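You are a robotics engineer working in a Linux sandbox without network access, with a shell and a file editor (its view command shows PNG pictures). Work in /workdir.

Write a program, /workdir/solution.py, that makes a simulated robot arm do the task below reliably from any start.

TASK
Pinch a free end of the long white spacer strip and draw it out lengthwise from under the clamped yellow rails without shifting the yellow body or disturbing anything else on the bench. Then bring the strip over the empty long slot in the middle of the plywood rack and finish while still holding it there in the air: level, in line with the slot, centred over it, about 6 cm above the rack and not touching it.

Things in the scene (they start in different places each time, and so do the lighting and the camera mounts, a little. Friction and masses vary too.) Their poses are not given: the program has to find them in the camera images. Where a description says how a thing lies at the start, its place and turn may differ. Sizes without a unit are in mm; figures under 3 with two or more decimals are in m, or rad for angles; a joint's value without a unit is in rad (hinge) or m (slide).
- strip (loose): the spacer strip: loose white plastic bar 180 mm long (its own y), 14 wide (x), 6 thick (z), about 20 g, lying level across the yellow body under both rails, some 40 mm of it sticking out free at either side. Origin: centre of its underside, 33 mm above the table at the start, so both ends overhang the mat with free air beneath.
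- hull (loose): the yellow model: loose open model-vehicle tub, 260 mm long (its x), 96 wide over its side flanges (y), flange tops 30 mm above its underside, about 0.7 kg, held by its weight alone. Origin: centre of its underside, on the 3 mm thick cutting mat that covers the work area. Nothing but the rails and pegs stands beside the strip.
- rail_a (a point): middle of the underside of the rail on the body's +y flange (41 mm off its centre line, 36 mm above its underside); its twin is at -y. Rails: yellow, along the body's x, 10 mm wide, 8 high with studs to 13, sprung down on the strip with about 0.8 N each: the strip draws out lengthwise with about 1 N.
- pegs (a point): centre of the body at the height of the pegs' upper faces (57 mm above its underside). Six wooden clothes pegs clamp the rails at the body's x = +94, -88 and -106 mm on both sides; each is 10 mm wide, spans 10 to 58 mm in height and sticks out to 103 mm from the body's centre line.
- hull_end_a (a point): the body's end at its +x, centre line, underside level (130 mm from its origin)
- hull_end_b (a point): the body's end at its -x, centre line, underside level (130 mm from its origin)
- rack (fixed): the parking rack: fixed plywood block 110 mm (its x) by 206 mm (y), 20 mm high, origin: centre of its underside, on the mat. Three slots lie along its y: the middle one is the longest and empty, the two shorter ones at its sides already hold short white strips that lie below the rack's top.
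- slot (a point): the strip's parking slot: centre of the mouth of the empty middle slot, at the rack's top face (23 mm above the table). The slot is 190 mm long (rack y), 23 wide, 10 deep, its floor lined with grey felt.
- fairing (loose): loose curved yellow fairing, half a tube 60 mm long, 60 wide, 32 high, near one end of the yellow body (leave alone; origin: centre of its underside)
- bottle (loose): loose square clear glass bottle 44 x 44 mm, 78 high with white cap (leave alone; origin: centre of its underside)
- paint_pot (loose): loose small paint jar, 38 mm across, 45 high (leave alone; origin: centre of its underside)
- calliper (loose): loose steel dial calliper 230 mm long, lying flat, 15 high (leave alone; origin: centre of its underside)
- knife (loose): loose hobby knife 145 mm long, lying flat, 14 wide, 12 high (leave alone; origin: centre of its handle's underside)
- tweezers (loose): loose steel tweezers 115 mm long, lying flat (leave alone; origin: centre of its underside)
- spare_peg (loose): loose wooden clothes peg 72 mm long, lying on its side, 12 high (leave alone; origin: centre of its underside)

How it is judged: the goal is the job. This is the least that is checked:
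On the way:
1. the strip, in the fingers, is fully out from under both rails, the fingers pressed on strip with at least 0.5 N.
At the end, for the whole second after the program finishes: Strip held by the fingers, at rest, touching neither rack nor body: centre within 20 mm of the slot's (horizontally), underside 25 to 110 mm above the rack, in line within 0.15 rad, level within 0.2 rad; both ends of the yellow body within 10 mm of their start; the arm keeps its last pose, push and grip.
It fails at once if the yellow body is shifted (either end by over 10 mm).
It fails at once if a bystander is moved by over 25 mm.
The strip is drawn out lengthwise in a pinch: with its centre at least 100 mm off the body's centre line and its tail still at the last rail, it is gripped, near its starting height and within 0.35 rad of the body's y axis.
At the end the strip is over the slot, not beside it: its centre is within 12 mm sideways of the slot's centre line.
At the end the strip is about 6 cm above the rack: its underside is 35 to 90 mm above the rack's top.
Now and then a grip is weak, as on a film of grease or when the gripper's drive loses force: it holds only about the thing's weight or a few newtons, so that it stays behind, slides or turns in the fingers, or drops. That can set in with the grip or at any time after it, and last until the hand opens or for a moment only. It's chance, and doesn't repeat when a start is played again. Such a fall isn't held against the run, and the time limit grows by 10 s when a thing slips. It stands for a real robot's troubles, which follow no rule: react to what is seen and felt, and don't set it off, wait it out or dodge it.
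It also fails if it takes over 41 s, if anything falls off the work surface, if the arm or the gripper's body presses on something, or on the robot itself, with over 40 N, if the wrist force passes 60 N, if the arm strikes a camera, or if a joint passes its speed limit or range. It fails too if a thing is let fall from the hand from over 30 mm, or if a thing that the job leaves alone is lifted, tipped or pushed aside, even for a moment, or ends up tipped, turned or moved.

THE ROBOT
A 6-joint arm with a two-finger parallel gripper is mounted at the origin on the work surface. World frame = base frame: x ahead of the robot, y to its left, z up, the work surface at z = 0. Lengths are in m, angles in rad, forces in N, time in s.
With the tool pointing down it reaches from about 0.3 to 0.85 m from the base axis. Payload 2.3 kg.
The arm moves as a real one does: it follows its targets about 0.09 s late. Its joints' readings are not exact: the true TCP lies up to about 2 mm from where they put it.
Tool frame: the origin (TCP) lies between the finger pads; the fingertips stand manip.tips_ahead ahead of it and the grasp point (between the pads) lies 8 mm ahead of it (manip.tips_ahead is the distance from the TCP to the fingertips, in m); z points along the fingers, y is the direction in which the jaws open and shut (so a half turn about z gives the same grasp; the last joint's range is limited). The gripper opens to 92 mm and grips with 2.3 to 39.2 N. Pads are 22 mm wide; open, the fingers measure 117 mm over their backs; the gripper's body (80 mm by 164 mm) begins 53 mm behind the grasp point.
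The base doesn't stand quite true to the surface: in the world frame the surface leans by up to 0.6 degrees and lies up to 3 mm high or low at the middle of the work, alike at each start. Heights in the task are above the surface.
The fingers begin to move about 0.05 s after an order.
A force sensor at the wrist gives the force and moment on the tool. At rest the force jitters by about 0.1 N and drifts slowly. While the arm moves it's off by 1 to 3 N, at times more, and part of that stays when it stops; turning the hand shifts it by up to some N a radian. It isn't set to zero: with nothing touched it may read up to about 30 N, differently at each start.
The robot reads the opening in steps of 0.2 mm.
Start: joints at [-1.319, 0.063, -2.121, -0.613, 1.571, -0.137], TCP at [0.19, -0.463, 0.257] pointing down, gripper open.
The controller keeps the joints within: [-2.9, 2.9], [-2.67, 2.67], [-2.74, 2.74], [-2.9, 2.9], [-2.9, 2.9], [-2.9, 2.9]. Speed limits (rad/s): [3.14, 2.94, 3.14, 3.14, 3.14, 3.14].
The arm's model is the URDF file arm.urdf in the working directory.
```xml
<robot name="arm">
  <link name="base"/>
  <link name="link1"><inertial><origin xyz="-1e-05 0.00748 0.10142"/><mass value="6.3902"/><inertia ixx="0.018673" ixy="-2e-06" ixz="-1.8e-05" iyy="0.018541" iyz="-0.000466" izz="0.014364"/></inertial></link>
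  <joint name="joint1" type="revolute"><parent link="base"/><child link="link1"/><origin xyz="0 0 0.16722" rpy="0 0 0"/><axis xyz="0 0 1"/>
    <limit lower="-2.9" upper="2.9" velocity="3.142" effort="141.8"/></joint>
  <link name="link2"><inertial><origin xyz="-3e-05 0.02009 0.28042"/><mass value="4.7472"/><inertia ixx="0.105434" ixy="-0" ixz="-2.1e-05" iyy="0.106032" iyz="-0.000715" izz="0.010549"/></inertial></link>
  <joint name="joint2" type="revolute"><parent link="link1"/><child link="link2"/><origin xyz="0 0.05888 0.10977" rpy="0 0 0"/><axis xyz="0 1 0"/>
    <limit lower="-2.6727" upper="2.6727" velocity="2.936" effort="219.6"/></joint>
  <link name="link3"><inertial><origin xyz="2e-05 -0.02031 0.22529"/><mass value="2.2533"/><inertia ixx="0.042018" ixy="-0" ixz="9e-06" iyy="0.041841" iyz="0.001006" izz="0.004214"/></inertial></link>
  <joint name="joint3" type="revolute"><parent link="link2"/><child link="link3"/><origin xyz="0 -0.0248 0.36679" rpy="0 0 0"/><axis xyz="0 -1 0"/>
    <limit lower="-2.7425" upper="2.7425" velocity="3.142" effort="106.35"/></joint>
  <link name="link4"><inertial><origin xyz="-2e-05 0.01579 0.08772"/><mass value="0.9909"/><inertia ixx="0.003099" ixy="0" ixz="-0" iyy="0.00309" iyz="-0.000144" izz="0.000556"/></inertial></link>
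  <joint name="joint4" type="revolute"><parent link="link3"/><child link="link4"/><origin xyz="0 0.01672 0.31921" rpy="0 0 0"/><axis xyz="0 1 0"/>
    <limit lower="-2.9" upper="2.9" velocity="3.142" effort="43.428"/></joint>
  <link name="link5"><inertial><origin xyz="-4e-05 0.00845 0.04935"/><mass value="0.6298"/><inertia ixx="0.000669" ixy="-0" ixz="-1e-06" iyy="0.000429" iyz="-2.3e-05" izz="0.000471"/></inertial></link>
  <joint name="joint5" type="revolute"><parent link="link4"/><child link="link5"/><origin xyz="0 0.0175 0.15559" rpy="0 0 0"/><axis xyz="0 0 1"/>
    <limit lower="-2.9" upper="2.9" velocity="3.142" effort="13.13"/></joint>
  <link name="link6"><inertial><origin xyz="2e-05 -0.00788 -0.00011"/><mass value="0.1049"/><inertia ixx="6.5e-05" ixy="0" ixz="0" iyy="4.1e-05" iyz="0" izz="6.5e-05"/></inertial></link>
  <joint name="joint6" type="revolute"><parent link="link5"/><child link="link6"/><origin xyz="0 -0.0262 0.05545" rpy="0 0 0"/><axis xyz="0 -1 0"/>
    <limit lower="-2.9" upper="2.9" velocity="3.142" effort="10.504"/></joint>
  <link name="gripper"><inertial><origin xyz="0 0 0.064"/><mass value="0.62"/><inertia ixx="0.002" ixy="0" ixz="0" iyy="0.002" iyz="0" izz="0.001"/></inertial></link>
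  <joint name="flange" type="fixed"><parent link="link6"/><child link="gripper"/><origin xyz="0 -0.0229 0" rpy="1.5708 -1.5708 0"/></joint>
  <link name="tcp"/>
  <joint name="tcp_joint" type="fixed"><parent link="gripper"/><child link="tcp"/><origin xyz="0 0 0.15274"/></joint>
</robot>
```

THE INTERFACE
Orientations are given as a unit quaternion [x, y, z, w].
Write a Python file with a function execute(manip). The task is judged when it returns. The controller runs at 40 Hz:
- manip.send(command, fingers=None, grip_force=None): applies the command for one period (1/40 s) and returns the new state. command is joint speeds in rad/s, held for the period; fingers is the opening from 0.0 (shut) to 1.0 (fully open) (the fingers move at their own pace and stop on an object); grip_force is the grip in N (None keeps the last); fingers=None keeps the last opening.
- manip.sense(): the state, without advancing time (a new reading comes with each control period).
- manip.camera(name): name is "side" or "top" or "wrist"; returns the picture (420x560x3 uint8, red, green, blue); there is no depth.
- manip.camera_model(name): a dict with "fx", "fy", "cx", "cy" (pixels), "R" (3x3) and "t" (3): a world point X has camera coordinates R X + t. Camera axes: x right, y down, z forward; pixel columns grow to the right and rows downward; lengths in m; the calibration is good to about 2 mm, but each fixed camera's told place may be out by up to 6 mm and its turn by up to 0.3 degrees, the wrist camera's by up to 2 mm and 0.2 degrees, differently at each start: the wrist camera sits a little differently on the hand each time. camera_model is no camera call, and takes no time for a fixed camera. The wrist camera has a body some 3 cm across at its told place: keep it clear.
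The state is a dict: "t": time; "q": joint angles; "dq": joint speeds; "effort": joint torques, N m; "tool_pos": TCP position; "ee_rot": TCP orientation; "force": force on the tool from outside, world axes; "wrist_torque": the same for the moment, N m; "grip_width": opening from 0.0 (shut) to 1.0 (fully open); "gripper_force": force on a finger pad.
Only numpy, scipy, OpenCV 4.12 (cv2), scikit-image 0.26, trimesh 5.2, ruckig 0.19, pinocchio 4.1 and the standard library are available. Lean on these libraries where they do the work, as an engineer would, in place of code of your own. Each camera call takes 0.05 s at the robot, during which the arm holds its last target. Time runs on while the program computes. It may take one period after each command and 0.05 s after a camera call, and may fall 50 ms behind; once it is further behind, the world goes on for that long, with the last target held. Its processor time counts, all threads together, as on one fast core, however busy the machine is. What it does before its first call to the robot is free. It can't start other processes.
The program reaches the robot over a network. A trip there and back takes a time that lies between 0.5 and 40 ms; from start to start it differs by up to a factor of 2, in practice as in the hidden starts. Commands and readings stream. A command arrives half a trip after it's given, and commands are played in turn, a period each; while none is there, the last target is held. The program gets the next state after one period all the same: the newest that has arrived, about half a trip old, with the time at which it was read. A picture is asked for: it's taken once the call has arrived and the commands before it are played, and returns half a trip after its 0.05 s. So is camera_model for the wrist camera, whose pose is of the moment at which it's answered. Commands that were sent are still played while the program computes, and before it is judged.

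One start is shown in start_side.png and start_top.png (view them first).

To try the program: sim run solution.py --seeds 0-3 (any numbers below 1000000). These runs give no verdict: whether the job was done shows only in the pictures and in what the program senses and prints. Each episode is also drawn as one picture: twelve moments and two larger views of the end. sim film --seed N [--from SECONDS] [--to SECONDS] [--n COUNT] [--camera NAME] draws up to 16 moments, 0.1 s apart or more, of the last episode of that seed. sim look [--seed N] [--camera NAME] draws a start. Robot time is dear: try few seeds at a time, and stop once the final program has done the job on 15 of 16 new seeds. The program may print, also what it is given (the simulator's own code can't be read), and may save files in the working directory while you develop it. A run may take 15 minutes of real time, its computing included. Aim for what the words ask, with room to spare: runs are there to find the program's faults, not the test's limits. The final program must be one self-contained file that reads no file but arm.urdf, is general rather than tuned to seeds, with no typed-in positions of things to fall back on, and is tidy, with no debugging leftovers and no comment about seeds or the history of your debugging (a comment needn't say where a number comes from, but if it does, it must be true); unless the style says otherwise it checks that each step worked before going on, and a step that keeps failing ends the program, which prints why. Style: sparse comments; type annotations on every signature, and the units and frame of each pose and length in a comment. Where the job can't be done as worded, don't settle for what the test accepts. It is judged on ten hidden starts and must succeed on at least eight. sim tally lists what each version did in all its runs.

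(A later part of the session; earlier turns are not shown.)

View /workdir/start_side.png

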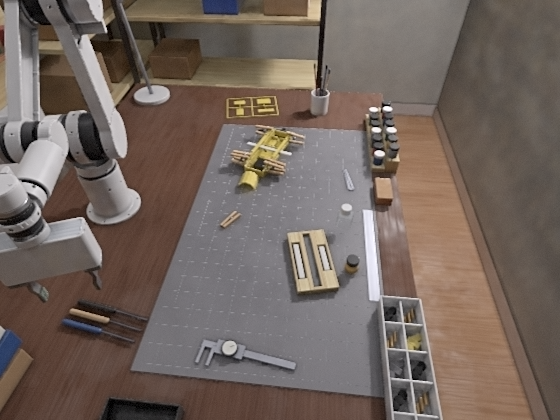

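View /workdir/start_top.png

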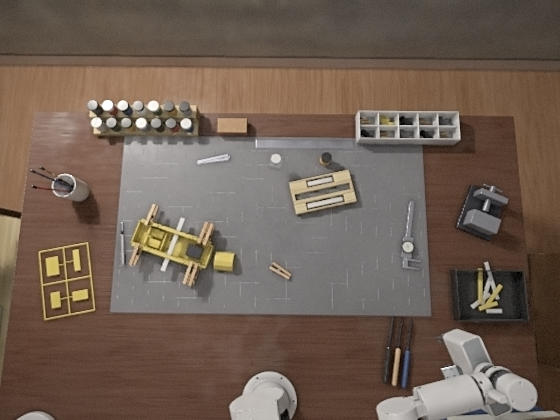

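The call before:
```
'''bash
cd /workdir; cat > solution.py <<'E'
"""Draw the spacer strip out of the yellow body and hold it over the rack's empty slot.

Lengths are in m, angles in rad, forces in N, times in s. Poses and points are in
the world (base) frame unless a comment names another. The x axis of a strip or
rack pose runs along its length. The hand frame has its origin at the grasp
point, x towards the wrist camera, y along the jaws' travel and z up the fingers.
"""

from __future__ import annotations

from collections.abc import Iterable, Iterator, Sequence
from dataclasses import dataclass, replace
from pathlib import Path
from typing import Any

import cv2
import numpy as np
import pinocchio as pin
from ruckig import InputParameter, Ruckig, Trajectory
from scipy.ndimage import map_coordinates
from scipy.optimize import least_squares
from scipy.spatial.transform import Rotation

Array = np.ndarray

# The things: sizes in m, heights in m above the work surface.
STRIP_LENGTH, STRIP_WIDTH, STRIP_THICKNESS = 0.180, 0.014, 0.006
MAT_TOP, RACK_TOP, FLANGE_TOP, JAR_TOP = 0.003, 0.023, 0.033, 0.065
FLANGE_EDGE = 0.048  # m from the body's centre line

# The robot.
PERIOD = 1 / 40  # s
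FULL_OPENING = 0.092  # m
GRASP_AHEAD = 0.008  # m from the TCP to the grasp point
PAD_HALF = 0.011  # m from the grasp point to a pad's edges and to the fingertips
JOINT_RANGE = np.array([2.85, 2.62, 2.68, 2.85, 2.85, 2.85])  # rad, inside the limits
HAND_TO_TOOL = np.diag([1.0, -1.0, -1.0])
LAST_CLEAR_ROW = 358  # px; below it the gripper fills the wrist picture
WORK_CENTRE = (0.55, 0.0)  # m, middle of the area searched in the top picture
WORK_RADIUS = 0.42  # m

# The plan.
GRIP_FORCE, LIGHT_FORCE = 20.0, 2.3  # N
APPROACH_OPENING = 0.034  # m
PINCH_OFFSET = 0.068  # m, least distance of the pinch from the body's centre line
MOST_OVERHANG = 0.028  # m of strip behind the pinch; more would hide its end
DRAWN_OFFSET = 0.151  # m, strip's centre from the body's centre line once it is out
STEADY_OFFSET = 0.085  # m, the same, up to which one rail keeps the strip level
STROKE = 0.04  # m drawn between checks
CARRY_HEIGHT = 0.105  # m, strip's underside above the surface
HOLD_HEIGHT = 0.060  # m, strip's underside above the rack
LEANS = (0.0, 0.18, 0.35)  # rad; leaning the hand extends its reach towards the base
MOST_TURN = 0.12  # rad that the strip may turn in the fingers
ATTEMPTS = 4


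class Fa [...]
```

View /workdir/m.png

```text
bench 0.7233688831329346
Pose(pos=array([ 0.5143, -0.2817,  0.038 ]), yaw=(0.41179899812573745), pitch=(0.0013614841815373672)) 0.9 0.19392848014831543
(Pose(pos=array([ 0.5082, -0.2711,  0.038 ]), yaw=(-1.104755381491245), pitch=0.0), 0.7924631834030151) (Pose(pos=array([ 0.5075, -0.2697,  0.038 ]), yaw=(-1.104755381491245), pitch=0.0), 0.8131020069122314) Pose(pos=array([ 0.5129, -0.2737,  0.033 ]), yaw=(-1.104755381491245), pitch=0.0)
shut (Pose(pos=array([ 0.    ,  0.0015, -0.0041]), yaw=(-0.0035662782889761243), pitch=(0.02522827027483329)), 0.87, np.False_) 0.033
pull1 (Pose(pos=array([-0.    ,  0.0015, -0.004 ]), yaw=(-0.0023549870384475605), pitch=(0.024379368681656757)), 0.89, np.False_) 0.015
pull2 (Pose(pos=array([ 0.    ,  0.0015, -0.0044]), yaw=(-0.0030681369237970015), pitch=(0.030470535623940642)), 0.96, np.False_) 0.015
pull3 (Pose(pos=array([-0.    ,  0.0015, -0.0041]), yaw=(-0.003199489471481051), pitch=(0.018664592766687266)), 1.0, np.False_) 0.016
pull4 (Pose(pos=array([-0.    ,  0.0015, -0.004 ]), yaw=(-0.0031321481333270286), pitch=(0.012712703250490585)), 1.0, np.False_) 0.015
lift (Pose(pos=array([ 0.    ,  0.0016, -0.0058]), yaw=(-0.004838308599575843), pitch=(0.021977865615976408)), 1.0, np.False_) 0.017
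over (Pose(pos=array([ 0.0001,  0.0017, -0.0099]), yaw=(-0.005885359551285835), pitch=(0.07551754543487252)), 1.0, np.False_) 0.015
end (Pose(pos=array([ 0.    ,  0.0015, -0.0041]), yaw=(-0.0045611645969698775), pitch=(0.01926650099066711)), 1.0, np.False_) 0.016
bench 0.555469274520874
Pose(pos=array([0.5403, 0.2663, 0.0415]), yaw=(-2.0941557274956724), pitch=(-0.0011596617072010377)) 0.875 0.23802566528320312
(Pose(pos=array([0.5571, 0.2593, 0.0415]), yaw=(2.6155517082861413), pitch=0.0), 0.8028931617736816) (Pose(pos=array([0.5597, 0.2578, 0.0415]), yaw=(2.6155517082861413), pitch=0.0), 0.7835536599159241) Pose(pos=array([0.5553, 0.2621, 0.033 ]), yaw=(2.6155517082861413), pitch=0.0)
shut (Pose(pos=array([0.    , 0.0021, 0.0005]), yaw=(-0.005809766237578903), pitch=(0.0016238906226433611)), 0.88, np.False_) 0.043
pull1 (Pose(pos=array([-0.    ,  0.0021,  0.0005]), yaw=(-0.003389031106952648), pitch=(0.0010701324827707592)), 0.9, np.False_) 0.033
pull2 (Pose(pos=array([0.    , 0.0022, 0.0001]), yaw=(-0.005297559120728479), pitch=(0.00817749451032426)), 1.0, np.False_) 0.032
pull3 (Pose(pos=array([0.    , 0.0022, 0.0003]), yaw=(-0.005196716476492854), pitch=(-0.00153556512247546)), 1.0, np.False_) 0.035
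pull4 (Pose(pos=array([0.    , 0.0021, 0.0002]), yaw=(-0.005782226129492354), pitch=(-0.005443182439605626)), 1.0, np.False_) 0.031
lift (Pose(pos=array([ 0.    ,  0.0021, -0.0008]), yaw=(-0.0056570753954543265), pitch=(-0.005748595886151023)), 1.0, np.False_) 0.030
over (Pose(pos=array([ 0.    ,  0.002 , -0.0044]), yaw=(-0.00537749025758705), pitch=(0.005635534507387819)), 1.0, np.False_) 0.051
end (Pose(pos=array([ 0.    ,  0.0019, -0.002 ]), yaw=(-0.004420112818471209), pitch=(0.011313665526503033)), 1.0, np.False_) 0.036
10 0.04 [((0.66), -1, -0.0), ((0.84), -1, -0.18), ((1.01), -1, -0.35), ((1.46), 1, 0.0), ((1.64), 1, 0.18), ((1.81), 1, 0.35)] along -0.070
11 0.04 [((1.03), -1, -0.0), ((1.21), -1, -0.18), ((1.38), -1, -0.35), ((1.94), 1, 0.0), ((2.12), 1, 0.18), ((2.29), 1, 0.35)] along -0.070
12 0.03 [((0.55), -1, -0.0), ((0.73), -1, -0.18), ((0.9), -1, -0.35), ((1.35), 1, 0.0), ((1.53), 1, 0.18), ((1.7), 1, 0.35)] along -0.062
13 0.05 [((0.39), -1, -0.0), ((0.57), -1, -0.18), ((0.74), -1, -0.35), ((1.18), -1, -0.0), ((1.19), 1, 0.0), ((1.36), -1, -0.18), ((1.37), 1, 0.18), ((1.53), -1, -0.35), ((1.54), 1, 0.35), ((1.98), 1, 0.0), ((2.16), 1, 0.18), ((2.33), 1, 0.35)] along -0.062
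14 0.03 [((1.13), -1, -0.0), ((1.31), -1, -0.18), ((1.48), -1, -0.35), ((1.93), 1, 0.0), ((2.11), 1, 0.18), ((2.28), 1, 0.35)] along -0.076
15 0.05 [((0.88), -1, -0.0), ((1.06), -1, -0.0), ((1.06), -1, -0.18), ((1.23), -1, -0.35), ((1.24), -1, -0.18), ((1.41), -1, -0.35), ((1.68), 1, 0.0), ((1.86), 1, 0.0), ((1.86), 1, 0.18), ((2.03), 1, 0.35), ((2.04), 1, 0.18), ((2.21), 1, 0.35)] along -0.066
16 0.05 [((1.28), -1, -0.0), ((1.46), -1, -0.18), ((1.63), -1, -0.35), ((1.89), -1, -0.35), ((2.08), 1, 0.0), ((2.26), 1, 0.18), ((2.43), 1, 0.35), ((2.69), 1, 0.35)] along -0.062
17 0.05 [((0.73), -1, -0.0), ((0.91), -1, -0.18), ((1.02), -1, -0.0), ((1.08), -1, -0.35), ((1.2), -1, -0.18), ((1.37), -1, -0.35), ((1.53), 1, 0.0), ((1.71), 1, 0.18), ((1.82), 1, 0.0), ((1.88), 1, 0.35), ((2.0), 1, 0.18), ((2.17), 1, 0.35)] along -0.068
18 0.05 [((0.56), -1, -0.0), ((0.74), -1, -0.18), ((0.91), -1, -0.35), ((1.36), 1, 0.0), ((1.54), 1, 0.18), ((1.71), 1, 0.35), ((2.0), -1, -0.0), ((2.18), -1, -0.18), ((2.35), -1, -0.35), ((2.8), 1, 0.0), ((2.98), 1, 0.18), ((3.15), 1, 0.35)] along -0.062
19 0.05 [((1.17), -1, -0.0), ((1.35), -1, -0.18), ((1.52), -1, -0.35), ((1.97), 1, 0.0), ((2.15), 1, 0.18), ((2.32), 1, 0.35)] along -0.073
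Traceback (most recent call last):
  File "/workdir/dev/off.py", line 32, in <module>
    c,st,g=o[0]; print(s,'%.2f'%t,[(round(c-3,2),int(g.end),g.lean) for c,_,g in o],'along %.3f'%g.along)
           ~^^^
IndexError: list index out of range
```

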